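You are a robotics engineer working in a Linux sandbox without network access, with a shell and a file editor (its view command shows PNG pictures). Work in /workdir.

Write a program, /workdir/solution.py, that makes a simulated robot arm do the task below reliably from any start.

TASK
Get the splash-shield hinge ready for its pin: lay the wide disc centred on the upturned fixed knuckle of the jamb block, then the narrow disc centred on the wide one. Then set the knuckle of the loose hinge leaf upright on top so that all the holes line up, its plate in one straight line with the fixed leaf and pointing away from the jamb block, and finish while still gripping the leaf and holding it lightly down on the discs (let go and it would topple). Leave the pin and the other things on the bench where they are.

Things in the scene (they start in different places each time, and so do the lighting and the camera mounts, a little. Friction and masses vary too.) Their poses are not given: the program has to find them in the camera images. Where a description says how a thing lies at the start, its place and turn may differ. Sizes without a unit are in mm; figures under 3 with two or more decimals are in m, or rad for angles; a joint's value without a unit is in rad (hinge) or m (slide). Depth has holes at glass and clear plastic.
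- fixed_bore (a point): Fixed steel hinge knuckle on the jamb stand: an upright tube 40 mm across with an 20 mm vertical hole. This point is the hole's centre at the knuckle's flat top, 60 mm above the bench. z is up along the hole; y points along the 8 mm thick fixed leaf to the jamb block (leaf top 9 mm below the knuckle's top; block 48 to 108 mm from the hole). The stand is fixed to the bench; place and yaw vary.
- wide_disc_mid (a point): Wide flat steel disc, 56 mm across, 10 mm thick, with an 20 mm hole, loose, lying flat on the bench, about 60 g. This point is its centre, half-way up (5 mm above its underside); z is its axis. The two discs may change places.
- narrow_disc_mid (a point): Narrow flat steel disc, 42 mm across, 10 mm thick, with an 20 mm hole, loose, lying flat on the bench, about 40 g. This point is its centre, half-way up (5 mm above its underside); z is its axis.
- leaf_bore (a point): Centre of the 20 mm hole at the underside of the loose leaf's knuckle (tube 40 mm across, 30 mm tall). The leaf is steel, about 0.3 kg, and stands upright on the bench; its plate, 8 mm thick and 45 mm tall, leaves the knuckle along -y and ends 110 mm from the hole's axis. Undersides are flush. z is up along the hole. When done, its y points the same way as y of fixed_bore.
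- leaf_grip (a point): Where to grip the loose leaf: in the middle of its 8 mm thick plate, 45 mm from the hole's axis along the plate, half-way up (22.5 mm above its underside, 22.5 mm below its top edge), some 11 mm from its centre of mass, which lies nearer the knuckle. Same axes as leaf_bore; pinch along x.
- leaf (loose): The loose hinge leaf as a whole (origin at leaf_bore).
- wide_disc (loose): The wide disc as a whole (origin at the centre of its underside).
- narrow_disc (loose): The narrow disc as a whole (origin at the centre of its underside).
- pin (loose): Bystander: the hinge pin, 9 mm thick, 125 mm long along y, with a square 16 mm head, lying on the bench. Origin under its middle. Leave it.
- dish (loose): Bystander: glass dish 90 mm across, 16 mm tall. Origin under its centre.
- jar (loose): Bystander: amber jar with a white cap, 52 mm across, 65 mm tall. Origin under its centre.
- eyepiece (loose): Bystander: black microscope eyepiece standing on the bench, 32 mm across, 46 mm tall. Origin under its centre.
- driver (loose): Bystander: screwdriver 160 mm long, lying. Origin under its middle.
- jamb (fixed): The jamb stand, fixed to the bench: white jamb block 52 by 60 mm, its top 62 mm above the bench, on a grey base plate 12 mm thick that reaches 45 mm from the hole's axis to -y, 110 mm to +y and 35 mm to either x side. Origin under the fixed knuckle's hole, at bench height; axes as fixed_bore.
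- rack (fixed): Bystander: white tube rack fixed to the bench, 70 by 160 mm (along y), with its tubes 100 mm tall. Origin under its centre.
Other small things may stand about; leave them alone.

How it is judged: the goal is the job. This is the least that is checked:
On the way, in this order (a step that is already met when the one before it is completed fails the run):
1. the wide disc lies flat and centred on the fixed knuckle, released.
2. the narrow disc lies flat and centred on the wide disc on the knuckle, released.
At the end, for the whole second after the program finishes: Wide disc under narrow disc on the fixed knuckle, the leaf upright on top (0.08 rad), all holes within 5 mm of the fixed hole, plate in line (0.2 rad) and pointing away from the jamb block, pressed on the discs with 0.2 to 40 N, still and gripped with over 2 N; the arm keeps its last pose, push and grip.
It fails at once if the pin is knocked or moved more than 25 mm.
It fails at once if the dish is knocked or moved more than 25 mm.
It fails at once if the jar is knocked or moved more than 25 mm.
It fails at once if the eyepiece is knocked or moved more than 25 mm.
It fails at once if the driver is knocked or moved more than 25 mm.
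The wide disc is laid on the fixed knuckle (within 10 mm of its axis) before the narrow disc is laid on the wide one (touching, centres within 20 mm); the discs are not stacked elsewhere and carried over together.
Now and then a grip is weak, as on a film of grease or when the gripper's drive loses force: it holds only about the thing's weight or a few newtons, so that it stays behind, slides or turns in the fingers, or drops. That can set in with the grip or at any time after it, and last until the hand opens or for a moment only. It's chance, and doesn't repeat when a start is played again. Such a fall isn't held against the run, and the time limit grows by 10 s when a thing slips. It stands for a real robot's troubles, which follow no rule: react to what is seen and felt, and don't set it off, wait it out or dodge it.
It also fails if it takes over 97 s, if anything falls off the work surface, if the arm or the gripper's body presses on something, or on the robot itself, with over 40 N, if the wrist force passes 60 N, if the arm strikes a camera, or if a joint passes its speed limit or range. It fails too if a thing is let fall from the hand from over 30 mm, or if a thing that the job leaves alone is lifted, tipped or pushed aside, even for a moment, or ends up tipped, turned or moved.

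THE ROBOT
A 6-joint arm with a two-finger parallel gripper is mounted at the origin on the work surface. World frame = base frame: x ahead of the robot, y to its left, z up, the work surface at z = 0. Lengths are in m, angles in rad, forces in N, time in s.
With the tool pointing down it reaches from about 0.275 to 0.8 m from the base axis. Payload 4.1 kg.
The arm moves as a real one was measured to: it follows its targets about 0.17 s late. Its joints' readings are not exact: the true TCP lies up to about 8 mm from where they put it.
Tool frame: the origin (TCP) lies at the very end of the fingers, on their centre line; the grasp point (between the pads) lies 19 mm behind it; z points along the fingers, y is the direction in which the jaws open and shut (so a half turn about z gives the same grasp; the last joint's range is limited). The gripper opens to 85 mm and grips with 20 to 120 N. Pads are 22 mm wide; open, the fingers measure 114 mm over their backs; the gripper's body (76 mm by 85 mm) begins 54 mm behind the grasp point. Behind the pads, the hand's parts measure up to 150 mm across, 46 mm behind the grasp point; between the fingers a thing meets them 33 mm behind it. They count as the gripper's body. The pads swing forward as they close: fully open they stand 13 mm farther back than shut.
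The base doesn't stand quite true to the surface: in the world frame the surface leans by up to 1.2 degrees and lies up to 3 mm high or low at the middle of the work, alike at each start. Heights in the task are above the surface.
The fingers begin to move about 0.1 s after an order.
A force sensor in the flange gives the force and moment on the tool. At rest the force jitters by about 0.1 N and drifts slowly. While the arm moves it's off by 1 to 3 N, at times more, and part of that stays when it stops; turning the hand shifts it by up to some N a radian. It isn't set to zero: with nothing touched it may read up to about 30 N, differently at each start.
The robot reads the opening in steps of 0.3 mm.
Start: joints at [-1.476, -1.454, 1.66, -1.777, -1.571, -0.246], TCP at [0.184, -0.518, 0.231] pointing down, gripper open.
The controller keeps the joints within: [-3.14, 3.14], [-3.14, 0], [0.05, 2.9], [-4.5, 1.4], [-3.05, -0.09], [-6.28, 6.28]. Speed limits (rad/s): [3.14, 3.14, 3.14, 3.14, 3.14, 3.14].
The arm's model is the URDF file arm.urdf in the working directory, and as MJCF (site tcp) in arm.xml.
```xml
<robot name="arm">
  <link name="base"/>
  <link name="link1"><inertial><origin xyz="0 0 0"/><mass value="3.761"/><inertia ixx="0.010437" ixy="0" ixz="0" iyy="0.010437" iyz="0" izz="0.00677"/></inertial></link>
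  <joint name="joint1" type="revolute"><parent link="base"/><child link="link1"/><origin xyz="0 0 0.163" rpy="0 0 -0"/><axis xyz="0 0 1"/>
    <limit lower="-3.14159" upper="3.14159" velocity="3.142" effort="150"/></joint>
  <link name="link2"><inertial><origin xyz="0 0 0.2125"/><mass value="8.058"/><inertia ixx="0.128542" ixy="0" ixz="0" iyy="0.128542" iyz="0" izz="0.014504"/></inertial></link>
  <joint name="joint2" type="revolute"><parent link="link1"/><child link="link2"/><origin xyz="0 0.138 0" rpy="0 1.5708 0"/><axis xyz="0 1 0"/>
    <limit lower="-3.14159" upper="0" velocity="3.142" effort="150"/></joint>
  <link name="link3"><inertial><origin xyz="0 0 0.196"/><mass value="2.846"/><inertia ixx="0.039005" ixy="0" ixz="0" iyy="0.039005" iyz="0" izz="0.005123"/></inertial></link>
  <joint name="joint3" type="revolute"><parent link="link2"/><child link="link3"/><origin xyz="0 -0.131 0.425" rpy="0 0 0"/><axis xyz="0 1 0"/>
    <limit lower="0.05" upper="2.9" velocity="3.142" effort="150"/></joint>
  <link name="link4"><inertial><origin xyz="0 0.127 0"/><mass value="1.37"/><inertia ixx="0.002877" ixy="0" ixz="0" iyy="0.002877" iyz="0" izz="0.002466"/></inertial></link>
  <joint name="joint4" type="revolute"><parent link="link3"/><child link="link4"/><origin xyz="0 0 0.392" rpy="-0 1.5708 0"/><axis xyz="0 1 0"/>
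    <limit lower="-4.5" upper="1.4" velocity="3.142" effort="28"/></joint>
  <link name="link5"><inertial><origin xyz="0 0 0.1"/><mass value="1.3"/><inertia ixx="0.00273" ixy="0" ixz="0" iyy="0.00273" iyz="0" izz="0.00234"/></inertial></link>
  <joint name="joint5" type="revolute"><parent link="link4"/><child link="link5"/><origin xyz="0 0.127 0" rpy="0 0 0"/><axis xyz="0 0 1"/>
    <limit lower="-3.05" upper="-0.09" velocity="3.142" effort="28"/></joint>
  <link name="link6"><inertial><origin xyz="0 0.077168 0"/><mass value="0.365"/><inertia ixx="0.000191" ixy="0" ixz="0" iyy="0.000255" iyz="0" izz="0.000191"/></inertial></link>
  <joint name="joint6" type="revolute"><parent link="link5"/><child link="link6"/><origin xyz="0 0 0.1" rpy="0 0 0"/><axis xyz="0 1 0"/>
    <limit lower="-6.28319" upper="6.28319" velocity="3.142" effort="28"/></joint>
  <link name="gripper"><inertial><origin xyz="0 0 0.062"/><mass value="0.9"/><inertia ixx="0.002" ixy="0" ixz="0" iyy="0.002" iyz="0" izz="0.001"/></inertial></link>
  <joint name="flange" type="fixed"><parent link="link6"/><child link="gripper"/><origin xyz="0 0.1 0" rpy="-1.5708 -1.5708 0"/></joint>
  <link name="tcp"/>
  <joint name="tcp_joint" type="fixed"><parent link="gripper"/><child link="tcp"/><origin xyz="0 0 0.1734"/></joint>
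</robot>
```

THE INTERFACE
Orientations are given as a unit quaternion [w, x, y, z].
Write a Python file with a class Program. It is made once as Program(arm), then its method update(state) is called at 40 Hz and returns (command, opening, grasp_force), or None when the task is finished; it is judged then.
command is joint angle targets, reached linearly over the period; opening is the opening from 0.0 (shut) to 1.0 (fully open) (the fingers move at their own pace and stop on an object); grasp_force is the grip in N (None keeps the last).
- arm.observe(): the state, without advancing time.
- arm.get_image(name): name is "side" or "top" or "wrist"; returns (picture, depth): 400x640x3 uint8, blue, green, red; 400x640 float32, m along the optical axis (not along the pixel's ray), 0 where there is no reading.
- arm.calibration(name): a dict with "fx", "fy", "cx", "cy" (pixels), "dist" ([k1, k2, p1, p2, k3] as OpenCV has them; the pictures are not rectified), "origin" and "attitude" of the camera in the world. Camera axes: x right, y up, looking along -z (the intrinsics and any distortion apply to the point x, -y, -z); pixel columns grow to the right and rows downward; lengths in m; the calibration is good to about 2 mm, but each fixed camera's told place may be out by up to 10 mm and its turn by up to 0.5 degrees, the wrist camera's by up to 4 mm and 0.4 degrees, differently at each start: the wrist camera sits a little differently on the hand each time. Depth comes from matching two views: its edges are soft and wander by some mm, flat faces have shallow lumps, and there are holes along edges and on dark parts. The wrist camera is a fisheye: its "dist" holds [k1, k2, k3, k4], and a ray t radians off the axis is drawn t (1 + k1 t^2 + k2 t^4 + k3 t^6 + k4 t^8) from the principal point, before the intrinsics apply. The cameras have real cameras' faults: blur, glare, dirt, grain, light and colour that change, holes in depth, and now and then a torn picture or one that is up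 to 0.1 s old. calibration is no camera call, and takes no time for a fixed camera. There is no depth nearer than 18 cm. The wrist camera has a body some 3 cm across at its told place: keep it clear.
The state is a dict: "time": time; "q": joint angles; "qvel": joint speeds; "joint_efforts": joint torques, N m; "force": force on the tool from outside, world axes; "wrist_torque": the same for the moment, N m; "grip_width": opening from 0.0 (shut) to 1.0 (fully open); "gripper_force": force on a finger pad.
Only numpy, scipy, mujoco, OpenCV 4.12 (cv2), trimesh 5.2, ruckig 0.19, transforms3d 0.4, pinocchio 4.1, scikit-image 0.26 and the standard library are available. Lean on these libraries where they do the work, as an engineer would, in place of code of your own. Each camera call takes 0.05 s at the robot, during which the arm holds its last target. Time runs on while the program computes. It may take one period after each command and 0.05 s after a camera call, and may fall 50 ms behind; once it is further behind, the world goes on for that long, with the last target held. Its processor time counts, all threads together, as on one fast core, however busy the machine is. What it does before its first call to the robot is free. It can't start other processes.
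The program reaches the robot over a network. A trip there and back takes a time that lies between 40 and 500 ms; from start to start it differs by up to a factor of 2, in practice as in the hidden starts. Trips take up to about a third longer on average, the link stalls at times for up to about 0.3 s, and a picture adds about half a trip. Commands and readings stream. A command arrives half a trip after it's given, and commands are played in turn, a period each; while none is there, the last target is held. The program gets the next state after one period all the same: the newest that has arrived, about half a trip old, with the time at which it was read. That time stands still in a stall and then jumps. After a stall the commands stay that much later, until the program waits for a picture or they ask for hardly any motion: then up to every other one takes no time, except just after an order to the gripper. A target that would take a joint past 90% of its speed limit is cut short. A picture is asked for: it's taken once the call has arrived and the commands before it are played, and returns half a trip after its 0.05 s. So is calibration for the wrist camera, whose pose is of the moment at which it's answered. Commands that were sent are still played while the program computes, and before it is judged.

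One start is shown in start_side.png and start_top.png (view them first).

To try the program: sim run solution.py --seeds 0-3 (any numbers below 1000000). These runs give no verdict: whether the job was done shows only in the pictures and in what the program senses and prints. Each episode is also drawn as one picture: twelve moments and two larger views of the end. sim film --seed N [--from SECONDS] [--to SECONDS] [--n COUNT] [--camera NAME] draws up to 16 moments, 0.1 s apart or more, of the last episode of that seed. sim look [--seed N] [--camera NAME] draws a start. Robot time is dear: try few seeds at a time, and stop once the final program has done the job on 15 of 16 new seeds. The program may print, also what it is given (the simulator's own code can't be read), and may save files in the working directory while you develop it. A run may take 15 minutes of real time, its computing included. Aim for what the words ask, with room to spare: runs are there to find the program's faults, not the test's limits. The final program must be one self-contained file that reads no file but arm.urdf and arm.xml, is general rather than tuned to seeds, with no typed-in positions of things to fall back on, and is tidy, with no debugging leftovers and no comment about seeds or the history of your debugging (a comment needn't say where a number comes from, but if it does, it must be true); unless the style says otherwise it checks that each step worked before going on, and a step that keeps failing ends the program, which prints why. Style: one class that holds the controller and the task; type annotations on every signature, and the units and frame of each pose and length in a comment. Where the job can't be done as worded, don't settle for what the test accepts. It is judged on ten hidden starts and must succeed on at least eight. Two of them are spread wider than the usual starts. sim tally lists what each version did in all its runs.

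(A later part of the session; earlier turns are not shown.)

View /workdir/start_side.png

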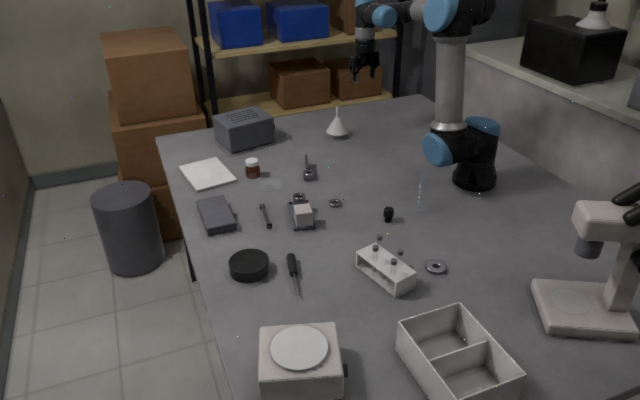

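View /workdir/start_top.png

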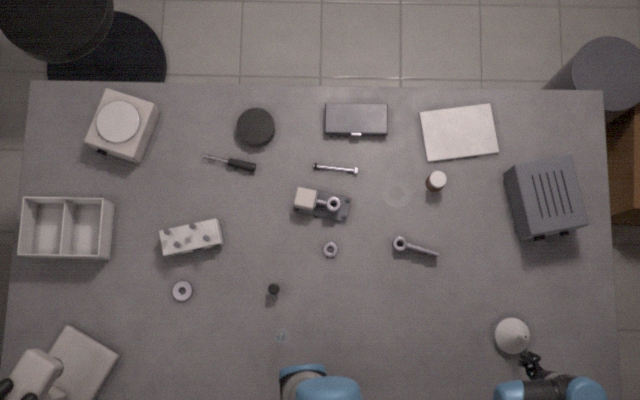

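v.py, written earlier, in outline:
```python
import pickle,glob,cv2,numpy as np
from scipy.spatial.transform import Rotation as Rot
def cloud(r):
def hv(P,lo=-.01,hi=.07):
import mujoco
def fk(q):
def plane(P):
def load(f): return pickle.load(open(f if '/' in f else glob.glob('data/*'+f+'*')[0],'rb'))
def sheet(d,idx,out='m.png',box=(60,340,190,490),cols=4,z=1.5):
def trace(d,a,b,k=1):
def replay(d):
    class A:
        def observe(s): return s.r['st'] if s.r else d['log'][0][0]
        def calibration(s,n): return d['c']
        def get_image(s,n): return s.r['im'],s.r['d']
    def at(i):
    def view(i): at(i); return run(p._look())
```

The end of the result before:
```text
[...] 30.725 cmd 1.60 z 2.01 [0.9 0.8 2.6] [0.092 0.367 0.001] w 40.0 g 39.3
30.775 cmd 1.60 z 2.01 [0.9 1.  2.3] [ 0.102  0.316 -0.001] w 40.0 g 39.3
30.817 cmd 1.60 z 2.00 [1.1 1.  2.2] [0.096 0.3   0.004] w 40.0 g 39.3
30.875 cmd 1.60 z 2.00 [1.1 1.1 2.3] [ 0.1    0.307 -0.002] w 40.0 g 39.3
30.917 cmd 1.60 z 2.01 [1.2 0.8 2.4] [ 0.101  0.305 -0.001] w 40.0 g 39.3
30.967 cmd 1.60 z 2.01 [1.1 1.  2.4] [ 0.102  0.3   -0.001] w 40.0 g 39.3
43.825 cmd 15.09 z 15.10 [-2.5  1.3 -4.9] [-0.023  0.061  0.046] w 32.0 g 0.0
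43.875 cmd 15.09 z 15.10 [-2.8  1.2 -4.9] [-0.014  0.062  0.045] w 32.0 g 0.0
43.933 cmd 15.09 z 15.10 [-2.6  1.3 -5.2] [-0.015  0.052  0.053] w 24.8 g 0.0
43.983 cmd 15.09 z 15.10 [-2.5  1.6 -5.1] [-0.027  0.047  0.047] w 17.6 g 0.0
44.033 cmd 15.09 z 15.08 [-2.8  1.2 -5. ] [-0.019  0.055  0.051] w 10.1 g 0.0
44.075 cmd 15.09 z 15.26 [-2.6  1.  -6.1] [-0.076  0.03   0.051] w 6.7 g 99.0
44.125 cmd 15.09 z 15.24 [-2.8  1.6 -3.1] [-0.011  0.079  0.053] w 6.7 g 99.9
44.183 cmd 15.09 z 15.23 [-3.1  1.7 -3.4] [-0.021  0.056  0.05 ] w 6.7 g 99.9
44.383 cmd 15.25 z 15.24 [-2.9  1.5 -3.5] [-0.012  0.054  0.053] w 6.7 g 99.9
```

```bash
cd /workdir; cat solution.py dbg.py > dev.py; time sim run dev.py --seeds 2-7 > out.txt; grep -v "face\|rms 0.[01].* at" out.txt
```

```text
seed 2: ran (47.82 s, 0.72 s of it while the program computed)
  peaks (forces smoothed over 0.04 s; joint_speed as a share of its limit): {'wrist_N': 15.88, 'joint_speed': 0.68}
  printed:
    cam [0.06837309 0.01829968 0.1428223 ]
      5.8 s  jamb: 0.70 [ 0.608       0.137       0.0646085  -0.01144221 -0.00985884  6.10865238] 0.06
      5.8 s  wide disc: 0.86 [ 0.5         0.26        0.0118856  -0.00640795 -0.00824294  0.        ] 0.01
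      5.8 s  narrow disc: 0.79 [ 0.497      -0.01        0.01519621 -0.01144221 -0.00985884  0.        ] 0.01
      5.8 s  leaf: 0.81 [ 0.614      -0.244       0.0401172  -0.01757083 -0.00905647  0.95993109] 0.03
     10.9 s  the camera sits [3.3 0.1] mm from its told place
     17.0 s  the bench is felt -0.4 mm from where it is seen
     22.3 s  touch 0.007937403932097069
     24.4 s  the wide disc lies on the stack, 0.2 mm off the fixed hole
     32.7 s  touch 0.007994290406946816
     34.8 s  the wide disc lies on the stack, 0.1 mm off the fixed hole
     34.8 s  the narrow disc lies on the stack, 0.4 mm off the fixed hole
     40.7 s  in hand [-0.6  0.3 -3.4 -0.1] rms 0.27
     42.9 s  in hand [-0.5  0.2 -3.6 -0.3] rms 0.13
     45.9 s  touch 0.007976109305938102
     46.4 s  press 0.0002916666666666667 5.153451401889242
     46.4 s  done: the leaf met the discs +0.0 mm from the expected height, is pressed with 5.2 N and gripped with 100 N
    saved data/r216595_5065.pkl
seed 3: ran (53.06 s, 2.03 s of it while the program computed)
  peaks (forces smoothed over 0.04 s; joint_speed as a share of its limit): {'wrist_N': 13.9, 'joint_speed': 0.67}
  printed:
    cam [0.06837252 0.01830652 0.14280777]
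      5.6 s  jamb: 0.78 [ 0.671      -0.001       0.06845435 -0.00918992 -0.01596045  0.08726646] 0.06
      5.6 s  wide disc: 0.86 [ 0.578       0.155       0.01553623 -0.00918992 -0.01596045  0.        ] 0.01
      5.6 s  narrow disc: 0.75 [ 0.482      -0.088       0.01715045 -0.01532043 -0.01526702  0.        ] 0.01
      5.6 s  leaf: 0.76 [ 0.584      -0.265       0.04141974 -0.01532043 -0.01526702  5.67232007] 0.03
     11.7 s  the camera sits [ 0.9 -1.4] mm from its told place
     17.8 s  the bench is felt -1.8 mm from where it is seen
     23.0 s  touch 0.009368150770574537
     25.0 s  the wide disc lies on the stack, 0.5 mm off the fixed hole
     33.0 s  touch 0.007525491066329361
     34.9 s  the wide disc lies on the stack, 0.4 mm off the fixed hole
     34.9 s  the narrow disc lies on the stack, 0.7 mm off the fixed hole
     39.4 s  the leaf has slipped out of the fingers
     41.2 s  leaf: 0.80 [ 0.581      -0.268       0.03889549 -0.02138209 -0.00635835  5.67232007] 0.03
     46.7 s  in hand [-0.2 -0.7 -3.8  0.4] rms 0.13
     48.5 s  in hand [ 0.1 -0.5 -2.4  0.4] rms 0.13
     51.1 s  touch 0.007880980480568674
     51.7 s  press 0.0002916666666666667 4.669808017911274
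     51.7 s  done: the leaf met the discs +0.1 mm from the expected height, is pressed with 4.7 N and gripped with 100 N
    saved data/r216646_5070.pkl
seed 4: ran (57.93 s, 1.21 s of it while the program computed)
  peaks (forces smoothed over 0.04 s; joint_speed as a share of its limit): {'wrist_N': 23.77, 'joint_speed': 0.68}
  printed:
    cam [0.06837921 0.01830766 0.14281657]
      5.7 s  jamb: 0.68 [ 0.659       0.173       0.05978895 -0.00915787 -0.01454946  6.10865238] 0.06
      5.7 s  wide disc: 0.85 [ 0.464       0.206       0.00578632 -0.00453592 -0.01277899  0.        ] 0.01
      5.7 s  narrow disc: 0.81 [ 0.56        0.053       0.00944743 -0.00915787 -0.01454946  0.        ] 0.01
      5.7 s  leaf: 0.80 [ 0.614      -0.286       0.03540524 -0.01544396 -0.01365893  0.78539816] 0.03
     10.6 s  the camera sits [ 0.1 -1.2] mm from its told place
     15.4 s  the bench is felt +3.8 mm from where it is seen
     19.6 s  touch 0.0032016455937567746
     21.6 s  the wide disc lies on the stack, 0.6 mm off the fixed hole
     25.9 s  the narrow disc has slipped out of the fingers
     27.8 s  narrow disc: 0.79 [ 0.557       0.05        0.0131456  -0.01695855 -0.01044347  0.        ] 0.01
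     35.7 s  touch 0.007556368951360678
     37.8 s  the wide disc lies on the stack, 0.5 mm off the fixed hole
     37.8 s  the narrow disc lies on the stack, 0.6 mm off the fixed hole
     42.8 s  the leaf has slipped out of the fingers
     45.0 s  leaf: 0.81 [ 0.611      -0.286       0.03806677 -0.02221362 -0.01274968  0.78539816] 0.03
     50.5 s  in hand [ 0.6 -0.2 -2.2  0.5] rms 0.21
     52.9 s  in hand [ 0.3 -0.2 -1.1  0.5] rms 0.13
     55.9 s  touch 0.007839197168466034
     56.3 s  press 0.0002916666666666667 5.1203056714140445
     56.3 s  done: the leaf met the discs +0.2 mm from the expected height, is pressed with 5.1 N and gripped with 100 N
    saved data/r216697_5068.pkl
seed 5: ran (46.54 s, 0.98 s of it while the program computed)
  peaks (forces smoothed over 0.04 s; joint_speed as a share of its limit): {'wrist_N': 31.78, 'joint_speed': 0.68}
  printed:
    cam [0.06836843 0.01830614 0.14281063]
      5.7 s  jamb: 0.80 [ 0.638       0.065       0.06191552 -0.01163756 -0.01244493  6.10865238] 0.06
      5.7 s  wide disc: 0.87 [ 0.434      -0.109       0.01185814 -0.01741447 -0.01153582  0.        ] 0.01
      5.7 s  narrow disc: 0.83 [ 0.41        0.392       0.00596489 -0.00676262 -0.01095097  0.        ] 0.01
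      5.7 s  leaf: 0.81 [ 0.557      -0.109       0.03327711 -0.01741447 -0.01153582  6.02138592] 0.03
     11.1 s  the camera sits [-1.9  0.1] mm from its told place
     16.6 s  the bench is felt +2.4 mm from where it is seen
     21.5 s  touch 0.004834532238444853
     23.5 s  the wide disc lies on the stack, 0.5 mm off the fixed hole
     33.1 s  touch 0.007296096565033753
     35.1 s  the wide disc lies on the stack, 0.6 mm off the fixed hole
     35.1 s  the narrow disc lies on the stack, 0.2 mm off the fixed hole
     40.4 s  in hand [-0.6 -0.5 -3.4 -0.1] rms 0.13
     42.0 s  in hand [-0.3  0.1 -2.3  0.1] rms 0.15
     44.6 s  touch 0.007646196818735352
     45.1 s  press 0.0002916666666666667 5.10802524075884
     45.1 s  done: the leaf met the discs +0.4 mm from the expected height, is pressed with 5.1 N and gripped with 101 N
    saved data/r216598_5067.pkl
seed 6: ran (47.13 s, 0.92 s of it while the program computed)
  peaks (forces smoothed over 0.04 s; joint_speed as a share of its limit): {'wrist_N': 15.28, 'joint_speed': 0.67}
  printed:
    cam [0.06837314 0.01831743 0.14280761]
      5.8 s  jamb: 0.62 [ 0.695       0.107       0.06862331 -0.00905923 -0.01529867  6.19591884] 0.06
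      5.8 s  wide disc: 0.82 [ 0.572      -0.1         0.01953577 -0.01508893 -0.01446765  0.        ] 0.01
      5.8 s  narrow disc: 0.83 [ 0.563       0.155       0.01616887 -0.00905923 -0.01529867  0.        ] 0.01
      5.8 s  leaf: 0.80 [ 0.569      -0.202       0.04103155 -0.01508893 -0.01446765  5.75958653] 0.03
     11.0 s  the camera sits [ 1.  -0.2] mm from its told place
     17.7 s  the bench is felt -2.8 mm from where it is seen
     23.2 s  touch None
     25.2 s  the wide disc lies on the stack, 0.5 mm off the fixed hole
     32.9 s  touch 0.007610737030008867
     34.8 s  the wide disc lies on the stack, 0.5 mm off the fixed hole
     34.8 s  the narrow disc lies on the stack, 0.9 mm off the fixed hole
     40.1 s  in hand [-0.3 -0.7 -3.3  0.3] rms 0.13
     42.2 s  in hand [-0.1 -0.7 -3.8  0.2] rms 0.13
     45.2 s  touch 0.007748056589567441
     45.8 s  press 0.0002916666666666667 4.58261582307034
     45.8 s  done: the leaf met the discs +0.3 mm from the expected height, is pressed with 4.6 N and gripped with 100 N
    saved data/r216752_7399.pkl
seed 7: ran (45.23 s, 0.78 s of it while the program computed)
  peaks (forces smoothed over 0.04 s; joint_speed as a share of its limit): {'wrist_N': 22.35, 'joint_speed': 0.67}
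  printed:
    cam [0.06837524 0.01831472 0.14281068]
      5.5 s  jamb: 0.67 [ 0.704       0.098       0.06592283 -0.00727862 -0.01185628  6.10865238] 0.06
      5.5 s  wide disc: 0.87 [ 0.395       0.29        0.00992648 -0.00220837 -0.00979227  0.        ] 0.01
      5.5 s  narrow disc: 0.83 [ 0.557       0.032       0.01466028 -0.00727862 -0.01185628  0.        ] 0.01
      5.5 s  leaf: 0.81 [ 0.566      -0.16        0.0379847  -0.01326611 -0.01078223  0.43633231] 0.03
     10.5 s  the camera sits [ 1.2 -2.5] mm from its told place
     16.9 s  the bench is felt -0.8 mm from where it is seen
     22.4 s  touch 0.007810713440286548
     24.2 s  the wide disc lies on the stack, 0.5 mm off the fixed hole
     32.0 s  touch 0.009457042131213296
     33.9 s  the wide disc lies on the stack, 0.5 mm off the fixed hole
     33.9 s  the narrow disc lies on the stack, 0.5 mm off the fixed hole
     39.0 s  in hand [ 0.2 -0.7 -3.3  1. ] rms 0.13
     40.8 s  in hand [ 0.2 -0.4 -2.1  1. ] rms 0.13
     43.3 s  touch 0.007792327408049839
     43.9 s  press 0.0002916666666666667 4.501216078565178
     43.9 s  done: the leaf met the discs +0.2 mm from the expected height, is pressed with 4.5 N and gripped with 100 N
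    saved data/r216771_7454.pkl
seed 2 drawn, picture: /workdir/pics/film_8_2.png
seed 3 drawn, picture: /workdir/pics/film_8_3.png
seed 4 drawn, picture: /workdir/pics/film_8_4.png
seed 5 drawn, picture: /workdir/pics/film_8_5.png
seed 6 drawn, picture: /workdir/pics/film_8_6.png
seed 7 drawn, picture: /workdir/pics/film_8_7.png
6 run

real	5m34.541s
user	0m0.077s
sys	0m0.021s
```

```bash
cd /workdir; python3 -c "
from v import *
trace(load('r216646'),38.1,39.5,3);print()
d=load('r216697');trace(d,24.9,26,3);print();trace(d,41.4,42.9,3);print()
d=load('r216598');trace(d,16.3,18,3);print();trace(d,21.1,22.2,3)
I=[cv2.imread(f'pics/film_8_{i}.png') for i in range(2,8)]
T=[cv2.resize(i[770:970,215:415],None,fx=2.5,fy=2.5,interpolation=cv2.INTER_CUBIC) for i in I]
cv2.imwrite('m.png',np.vstack([np.hstack(T[:3]),np.hstack(T[3:])]))
"
```

View /workdir/m.png

```text
38.167 cmd 14.99 z 16.27 [ 2.  -1.9 -0.1] [ 0.02  -0.028 -0.016] w 32.0 g 0.0
38.242 cmd 14.99 z 15.49 [ 1.8 -2.   0.4] [ 0.025 -0.035 -0.019] w 32.0 g 0.0
38.317 cmd 14.99 z 15.18 [ 2.  -1.8  0.7] [ 0.024 -0.037 -0.023] w 32.0 g 0.0
38.392 cmd 14.99 z 15.06 [ 2.1 -1.7  0.4] [ 0.02  -0.04  -0.027] w 32.0 g 0.0
38.458 cmd 14.99 z 15.03 [ 2.2 -1.6  0.5] [ 0.018 -0.033 -0.027] w 32.0 g 0.0
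38.533 cmd 14.99 z 15.00 [ 2.2 -1.9  0.6] [ 0.019 -0.036 -0.031] w 32.0 g 0.0
38.617 cmd 14.99 z 14.98 [ 2.4 -2.2  0.5] [ 0.017 -0.034 -0.021] w 23.7 g 0.0
38.692 cmd 14.99 z 14.99 [ 2.  -1.9  0.7] [ 0.019 -0.028 -0.031] w 12.5 g 0.0
38.767 cmd 14.99 z 15.11 [ 1.8 -1.9  0.2] [ 0.02  -0.032 -0.023] w 6.7 g 99.2
38.833 cmd 15.01 z 15.12 [ 1.7 -1.7  1.9] [ 0.02   0.001 -0.021] w 6.7 g 99.3
38.917 cmd 16.49 z 15.12 [ 1.8 -1.7  1.5] [ 0.019 -0.002 -0.025] w 6.7 g 99.2
38.983 cmd 22.91 z 15.00 [ 2.2 -1.9 -0.3] [-0.065 -0.135 -0.015] w 7.7 g 23.2
39.067 cmd 35.97 z 15.12 [ 2.4 -2.1 -0.1] [-0.07  -0.171 -0.021] w 8.0 g 7.7
39.142 cmd 53.86 z 16.68 [ 3.3 -2.4 -1. ] [-0.081 -0.187 -0.021] w 8.0 g 7.3
39.217 cmd 72.88 z 21.79 [ 3.3 -1.3 -1.7] [-0.089 -0.187 -0.015] w 8.0 g 6.1
39.292 cmd 89.23 z 31.99 [ 2.9 -0.8 -2.2] [ 0.013 -0.04  -0.015] w 8.0 g 4.3
39.367 cmd 99.63 z 46.63 [ 0.7 -0.6 -1.2] [ 0.112  0.097 -0.021] w 7.7 g 5.9
39.442 cmd 101.60 z 63.54 [ 2.9 -2.6  0.1] [ 0.023 -0.034 -0.021] w 1.1 g 0.0

24.933 cmd 2.79 z 3.05 [-4.4  1.8 -4.2] [ 0.157  0.142 -0.045] w 57.9 g 0.0
25.008 cmd 2.79 z 2.90 [-4.4  1.8 -3.9] [ 0.151  0.152 -0.046] w 57.9 g 0.0
25.083 cmd 2.79 z 2.83 [-4.5  2.  -4.1] [ 0.147  0.145 -0.039] w 57.9 g 0.0
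25.158 cmd 2.79 z 2.81 [-4.2  1.9 -4. ] [ 0.145  0.146 -0.042] w 57.9 g 0.0
25.225 cmd 2.79 z 2.80 [-4.2  1.9 -4.4] [ 0.152  0.144 -0.035] w 53.3 g 0.0
25.300 cmd 2.79 z 2.80 [-3.9  1.9 -4.1] [ 0.085 -0.053 -0.04 ] w 42.4 g 0.6
25.383 cmd 2.79 z 3.19 [-4.8  1.8  1.6] [ 0.164  0.291 -0.045] w 39.7 g 39.6
25.458 cmd 2.98 z 3.20 [-4.6  2.   1.4] [ 0.173  0.298 -0.04 ] w 39.7 g 39.6
25.533 cmd 5.72 z 3.11 [-4.1  1.5 -1. ] [ 0.145  0.096 -0.024] w 39.2 g 47.5
25.608 cmd 14.34 z 2.93 [-4.1  1.8 -4.7] [ 0.145  0.157 -0.028] w 40.5 g 11.0
25.683 cmd 29.14 z 3.38 [-3.9  1.9 -4.8] [ 0.148  0.115 -0.032] w 40.8 g 1.5
25.758 cmd 47.01 z 6.25 [-4.6  1.4 -5.2] [ 0.134  0.134 -0.042] w 40.8 g 1.2
25.833 cmd 64.16 z 13.53 [-3.6  1.1 -6.3] [ 0.154  0.137 -0.033] w 39.7 g 0.0
25.908 cmd 64.16 z 25.65 [-3.3  1.8 -4.9] [ 0.16   0.146 -0.043] w 28.3 g 0.0
25.983 cmd 64.16 z 40.91 [-4.6  2.3 -2.6] [ 0.155  0.171 -0.042] w 16.3 g 0.0

41.408 cmd 15.42 z 24.46 [-6.5  5.7 -4.3] [0.23  0.261 0.045] w 32.0 g 0.0
41.483 cmd 15.42 z 19.34 [-6.3  5.7 -4.6] [0.227 0.236 0.055] w 32.0 g 0.0
41.550 cmd 15.42 z 17.12 [-6.3  6.2 -4. ] [0.245 0.243 0.057] w 32.0 g 0.0
41.633 cmd 15.42 z 16.02 [-6.7  6.2 -3.9] [0.231 0.25  0.046] w 32.0 g 0.0
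41.708 cmd 15.42 z 15.66 [-6.7  6.1 -4.2] [0.225 0.245 0.047] w 32.0 g 0.0
41.783 cmd 15.42 z 15.52 [-6.2  5.7 -3.8] [0.229 0.241 0.054] w 32.0 g 0.0
41.858 cmd 15.42 z 15.46 [-6.4  5.8 -4. ] [0.232 0.243 0.052] w 32.0 g 0.0
41.933 cmd 15.42 z 15.43 [-6.4  5.7 -3.8] [0.23  0.24  0.051] w 32.0 g 0.0
42.008 cmd 15.42 z 15.42 [-6.3  5.8 -3.7] [0.231 0.24  0.053] w 26.1 g 0.0
42.083 cmd 15.42 z 15.42 [-6.2  5.8 -3.7] [0.23  0.242 0.05 ] w 14.9 g 0.0
42.158 cmd 15.42 z 15.61 [-5.7  5.1 -5.1] [0.173 0.114 0.056] w 6.7 g 99.3
42.233 cmd 15.42 z 15.57 [-6.6  5.7 -2.7] [0.245 0.276 0.04 ] w 6.7 g 100.3
42.308 cmd 16.05 z 15.57 [-6.5  5.6 -2.5] [0.242 0.269 0.048] w 6.7 g 100.3
42.383 cmd 20.47 z 15.55 [-6.8  6.  -5.5] [0.196 0.218 0.052] w 7.5 g 52.4
42.458 cmd 31.34 z 15.49 [-6.2  5.8 -5.6] [0.194 0.16  0.054] w 7.7 g 26.5
42.533 cmd 48.77 z 16.31 [-6.2  6.5 -7.5] [0.25  0.205 0.039] w 7.7 g 25.4
42.608 cmd 70.40 z 20.38 [-6.8  4.7 -7.5] [0.289 0.195 0.045] w 7.7 g 22.9
42.675 cmd 92.86 z 28.23 [-6.   6.3 -5.9] [0.328 0.18  0.06 ] w 7.7 g 17.3
42.750 cmd 113.75 z 42.39 [-5.9  5.6 -6.3] [0.291 0.189 0.052] w 7.5 g 13.7
42.833 cmd 125.03 z 63.16 [-4.3  5.7 -5.2] [0.234 0.252 0.058] w 1.3 g 0.0

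16.317 cmd -4.46 z -3.26 [  3.3 -21.7  -2.5] [-1.217 -0.287  0.833] w 72.0 g 0.0
16.392 cmd -4.76 z -3.56 [  3.5 -21.4  -2.6] [-1.227 -0.299  0.845] w 72.0 g 0.0
16.475 cmd -5.11 z -3.91 [  3.8 -21.8  -2.6] [-1.225 -0.307  0.853] w 72.0 g 0.0
16.542 cmd -5.40 z -4.20 [  3.8 -21.6  -2.5] [-1.233 -0.311  0.854] w 72.0 g 0.0
16.617 cmd -5.69 z -4.49 [  1.9 -20.3   2.7] [-0.949  0.13   0.836] w 72.0 g 2.7
16.692 cmd -4.13 z -4.60 [ -3.7 -16.9  16. ] [-0.149  1.833  0.784] w 72.0 g 9.3
16.767 cmd -1.86 z -4.67 [ -8.2 -15.   26.9] [0.462 3.152 0.748] w 72.0 g 14.5
16.850 cmd 0.77 z -4.60 [ -4.6 -17.2  15.5] [-0.117  2.137  0.747] w 72.0 g 9.0
16.925 cmd 1.64 z -4.26 [  3.8 -21.4  -2.3] [-1.218 -0.291  0.841] w 72.0 g 0.0
17.000 cmd 1.65 z -2.93 [  3.9 -21.   -2.1] [-1.224 -0.277  0.838] w 72.0 g 0.0
17.075 cmd 1.65 z -0.98 [  3.7 -21.6  -2.6] [-1.216 -0.283  0.829] w 72.0 g 0.0
17.150 cmd 1.65 z 0.46 [  4.  -21.9  -2.2] [-1.225 -0.286  0.836] w 72.0 g 0.0
17.217 cmd 1.65 z 1.11 [  3.7 -21.2  -2.8] [-1.194 -0.308  0.834] w 72.0 g 0.0
17.300 cmd 1.65 z 1.46 [  3.6 -21.2  -2.5] [-1.19  -0.309  0.831] w 72.0 g 0.0
17.367 cmd 1.65 z 1.57 [  3.3 -21.2  -2.7] [-1.189 -0.312  0.825] w 72.0 g 0.0
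17.450 cmd 1.65 z 1.62 [  3.4 -21.2  -3. ] [-1.192 -0.313  0.836] w 72.0 g 0.0
17.517 cmd 1.65 z 1.63 [  3.6 -21.1  -3.1] [-1.189 -0.317  0.835] w 72.0 g 0.0
17.600 cmd 1.65 z 1.65 [  3.5 -21.2  -3.1] [-1.194 -0.32   0.831] w 70.7 g 0.0
17.667 cmd 1.65 z 1.64 [  3.3 -21.1  -3. ] [-1.189 -0.312  0.833] w 61.6 g 0.0
17.742 cmd 1.65 z 2.10 [  1.8 -19.7  10.5] [-0.839  0.301  0.821] w 53.6 g 39.1
17.825 cmd 1.65 z 2.16 [  2.7 -20.7   7.3] [-1.085 -0.08   0.833] w 53.6 g 40.0
17.900 cmd 2.28 z 2.17 [  2.9 -20.7   6.9] [-1.086 -0.083  0.833] w 53.6 g 40.0
17.967 cmd 6.70 z 2.18 [  2.9 -20.7   6.9] [-1.081 -0.085  0.84 ] w 53.6 g 40.0

21.117 cmd 62.80 z 64.40 [  3.5 -21.3  -2.7] [-1.242 -0.295  0.852] w 53.3 g 42.1
21.192 cmd 62.33 z 63.93 [  3.8 -21.9  -2.5] [-1.244 -0.295  0.854] w 53.3 g 42.1
21.267 cmd 61.85 z 63.45 [  4.  -21.5  -2.4] [-1.237 -0.297  0.846] w 53.3 g 42.1
21.350 cmd 61.35 z 62.94 [  3.9 -21.1  -2.6] [-1.236 -0.294  0.851] w 53.3 g 42.1
21.417 cmd 60.94 z 62.54 [  3.7 -21.3  -2.7] [-1.221 -0.302  0.842] w 53.3 g 42.1
21.492 cmd 60.50 z 62.10 [  2.9 -21.4   0.8] [-1.211 -0.165  0.838] w 53.3 g 42.4
21.575 cmd 62.06 z 62.00 [  2.3 -21.1   5.2] [-1.203  0.095  0.842] w 53.3 g 42.8
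21.650 cmd 62.06 z 61.92 [  1.8 -21.2   8.7] [-1.196  0.321  0.835] w 53.3 g 43.1
21.725 cmd 62.06 z 62.01 [  3.6 -21.7  -2.7] [-1.231 -0.282  0.845] w 54.9 g 12.2
21.800 cmd 62.06 z 61.82 [  4.  -21.2  -2.1] [-1.218 -0.3    0.844] w 65.1 g 0.0
21.858 cmd 62.34 z 61.93 [  3.8 -21.4  -2. ] [-1.213 -0.317  0.841] w 71.8 g 0.0
21.933 cmd 66.22 z 62.01 [  3.7 -21.2  -2.3] [-1.205 -0.308  0.833] w 72.0 g 0.0
22.017 cmd 73.61 z 62.06 [  3.9 -21.3  -2.4] [-1.21  -0.306  0.84 ] w 72.0 g 0.0
22.100 cmd 79.08 z 62.69 [  4.2 -21.3  -3.1] [-1.21  -0.311  0.837] w 72.0 g 0.0
22.175 cmd 80.00 z 65.61 [  3.9 -21.   -3.4] [-1.194 -0.308  0.834] w 72.0 g 0.0
```

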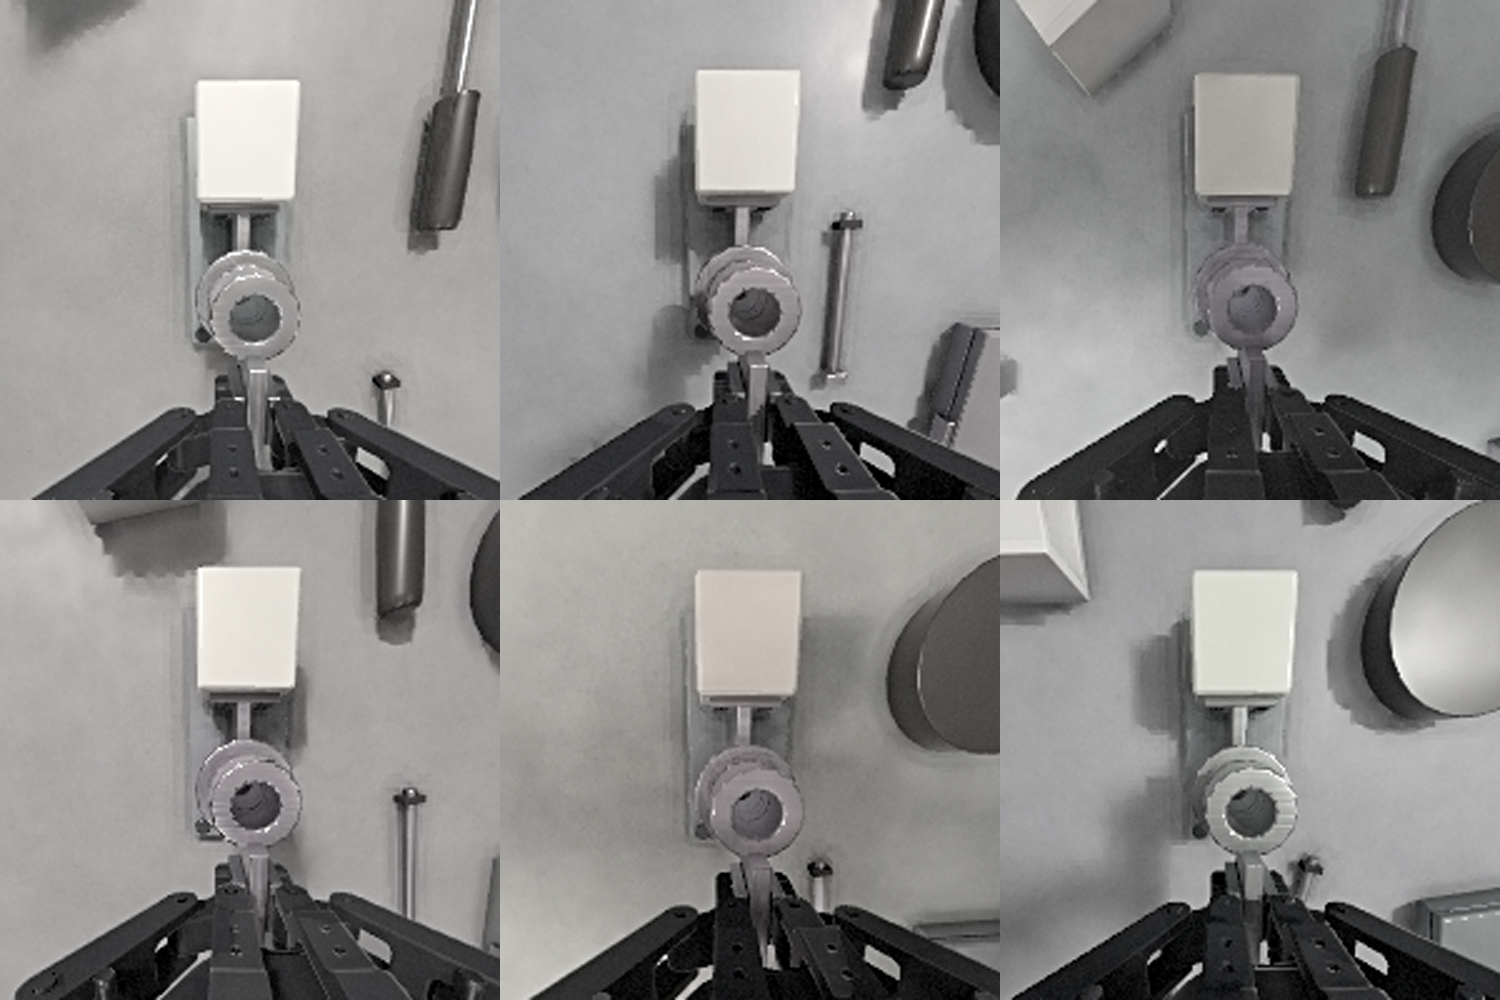

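```bash
cd /workdir; cat > t3.py <<'E'
from v import *
import os
T=[]
for f in sorted(glob.glob('data/r*'))[1:]:
    d=load(f); S,p,at,view=replay(d)
    for i in (-2,-1):
        v=view(i); cells=p._grid((.046,0),(.018,.024),.001).reshape(-1,2); pts=np.c_[cells,np.full(len(cells),.024)]
        valid=np.isfinite(p._sample(v,pts)); rays=pts-p.camera_place; out=[]
        for dx,dz,pit in ((0,0,0),(.003,0,0),(-.003,0,0),(0,.005,0),(0,.01,0),(0,0,.08),(0,0,-.08)):
            rr=[]
            for z in(-.006,.024):
                h=p.camera_place+rays*((z+dz+pit*.04-p.camera_place[2])/rays[:,2:]); rr.append(np.hypot(h[:,0]-.04-dx+pit*(z-.019),h[:,1]))
            out.append([int((valid&(np.minimum(*rr)<.02-m)&(np.maximum(*rr)>.01+m)).sum()) for m in (.001,.0015)])
        print(f[5:12],i,out)
        T.append(cv2.resize((d['rec'][i]['d'][130:260,290:420]>0).astype(np.uint8)*255,None,fx=2,fy=2))
cv2.imwrite('m.png',np.vstack([np.hstack(T[0::2]),np.hstack(T[1::2])]))
E
python3 t3.py; grep "face\|rms" out.txt | awk '/rms/&&!/in hand/{for(i=1;i<=NF;i++)if($i=="rms")print $(i-1),$(i+1)}' | sort | uniq -c; grep face out.txt | head -40
```

View /workdir/m.png

```text
r216595 -2 [[13, 5], [84, 57], [52, 36], [64, 45], [106, 85], [58, 36], [1, 0]]
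r216595 -1 [[12, 4], [86, 60], [54, 37], [65, 43], [126, 97], [56, 36], [2, 0]]
r216598 -2 [[5, 0], [84, 63], [47, 31], [31, 20], [91, 62], [42, 28], [3, 1]]
r216598 -1 [[3, 0], [75, 56], [47, 31], [40, 25], [101, 71], [41, 25], [1, 0]]
r216646 -2 [[12, 5], [65, 42], [63, 47], [57, 37], [118, 88], [50, 29], [5, 0]]
r216646 -1 [[9, 3], [53, 33], [53, 37], [45, 25], [107, 76], [34, 17], [3, 0]]
r216697 -2 [[7, 0], [49, 26], [51, 35], [42, 25], [102, 73], [33, 20], [2, 0]]
r216697 -1 [[2, 0], [55, 31], [43, 28], [27, 14], [81, 59], [24, 11], [1, 0]]
r216752 -2 [[6, 2], [64, 39], [50, 35], [47, 28], [110, 79], [49, 25], [3, 1]]
r216752 -1 [[8, 1], [59, 34], [59, 43], [56, 36], [121, 89], [55, 30], [3, 2]]
r216771 -2 [[16, 6], [45, 27], [74, 58], [56, 37], [115, 85], [57, 33], [6, 3]]
r216771 -1 [[13, 3], [49, 27], [67, 50], [49, 31], [108, 79], [48, 26], [3, 0]]
      1 disc: 0.10
      8 disc: 0.11
     10 disc: 0.12
      9 disc: 0.13
      9 disc: 0.14
      6 disc: 0.15
      1 disc: 0.16
      4 jamb: 0.14
      4 jamb: 0.15
     10 jamb: 0.16
      6 jamb: 0.17
      2 leaf: 0.11
      7 leaf: 0.13
      6 leaf: 0.14
      1 leaf: 0.15
      8.1 s  face [0.0596 0.0019 0.0111]
     10.9 s  face [ 0.0597 -0.001  -0.0012]
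     12.7 s  face [ 0.0099 -0.0015 -0.0041]
     26.3 s  face [0.0099 0.0054 0.0009]
     36.8 s  face [ 0.0298  0.0128 -0.0097]
      9.0 s  face [ 0.0598  0.0041 -0.0091]
     11.7 s  face [ 0.0597 -0.0108 -0.0022]
     13.5 s  face [ 0.01   -0.0036 -0.0017]
     26.8 s  face [ 0.0101 -0.004  -0.0082]
     36.6 s  face [ 0.03   -0.0029 -0.0006]
     43.1 s  face [ 0.03   -0.0076  0.0048]
      7.9 s  face [ 0.06   -0.0069 -0.0066]
     10.6 s  face [0.06   0.003  0.0048]
     12.4 s  face [ 0.01   -0.003   0.0019]
     23.3 s  face [ 0.01   -0.0017 -0.0015]
     29.4 s  face [ 0.01   -0.0075  0.0031]
     39.8 s  face [0.03   0.0033 0.0039]
     46.7 s  face [0.03   0.0122 0.0014]
      8.3 s  face [0.06   0.0045 0.0005]
     11.1 s  face [ 0.0599 -0.0081 -0.0038]
     13.1 s  face [ 0.01   -0.0007 -0.0029]
     25.9 s  face [ 0.01   -0.0005 -0.0024]
     36.6 s  face [ 0.0301 -0.0112 -0.0052]
      8.3 s  face [ 0.0598 -0.0009 -0.0001]
     11.0 s  face [ 0.0598 -0.0059 -0.0061]
     12.8 s  face [ 0.01    0.0024 -0.0027]
     26.9 s  face [ 0.01   -0.0036 -0.0028]
     36.6 s  face [ 0.03   -0.0024 -0.0024]
      7.9 s  face [ 0.0598 -0.0032  0.0003]
     10.5 s  face [ 0.0599 -0.0046  0.0043]
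     12.9 s  face [ 0.01   -0.001   0.0008]
     25.9 s  face [0.0099 0.0042 0.0005]
     35.5 s  face [ 0.03   -0.001  -0.0025]
```

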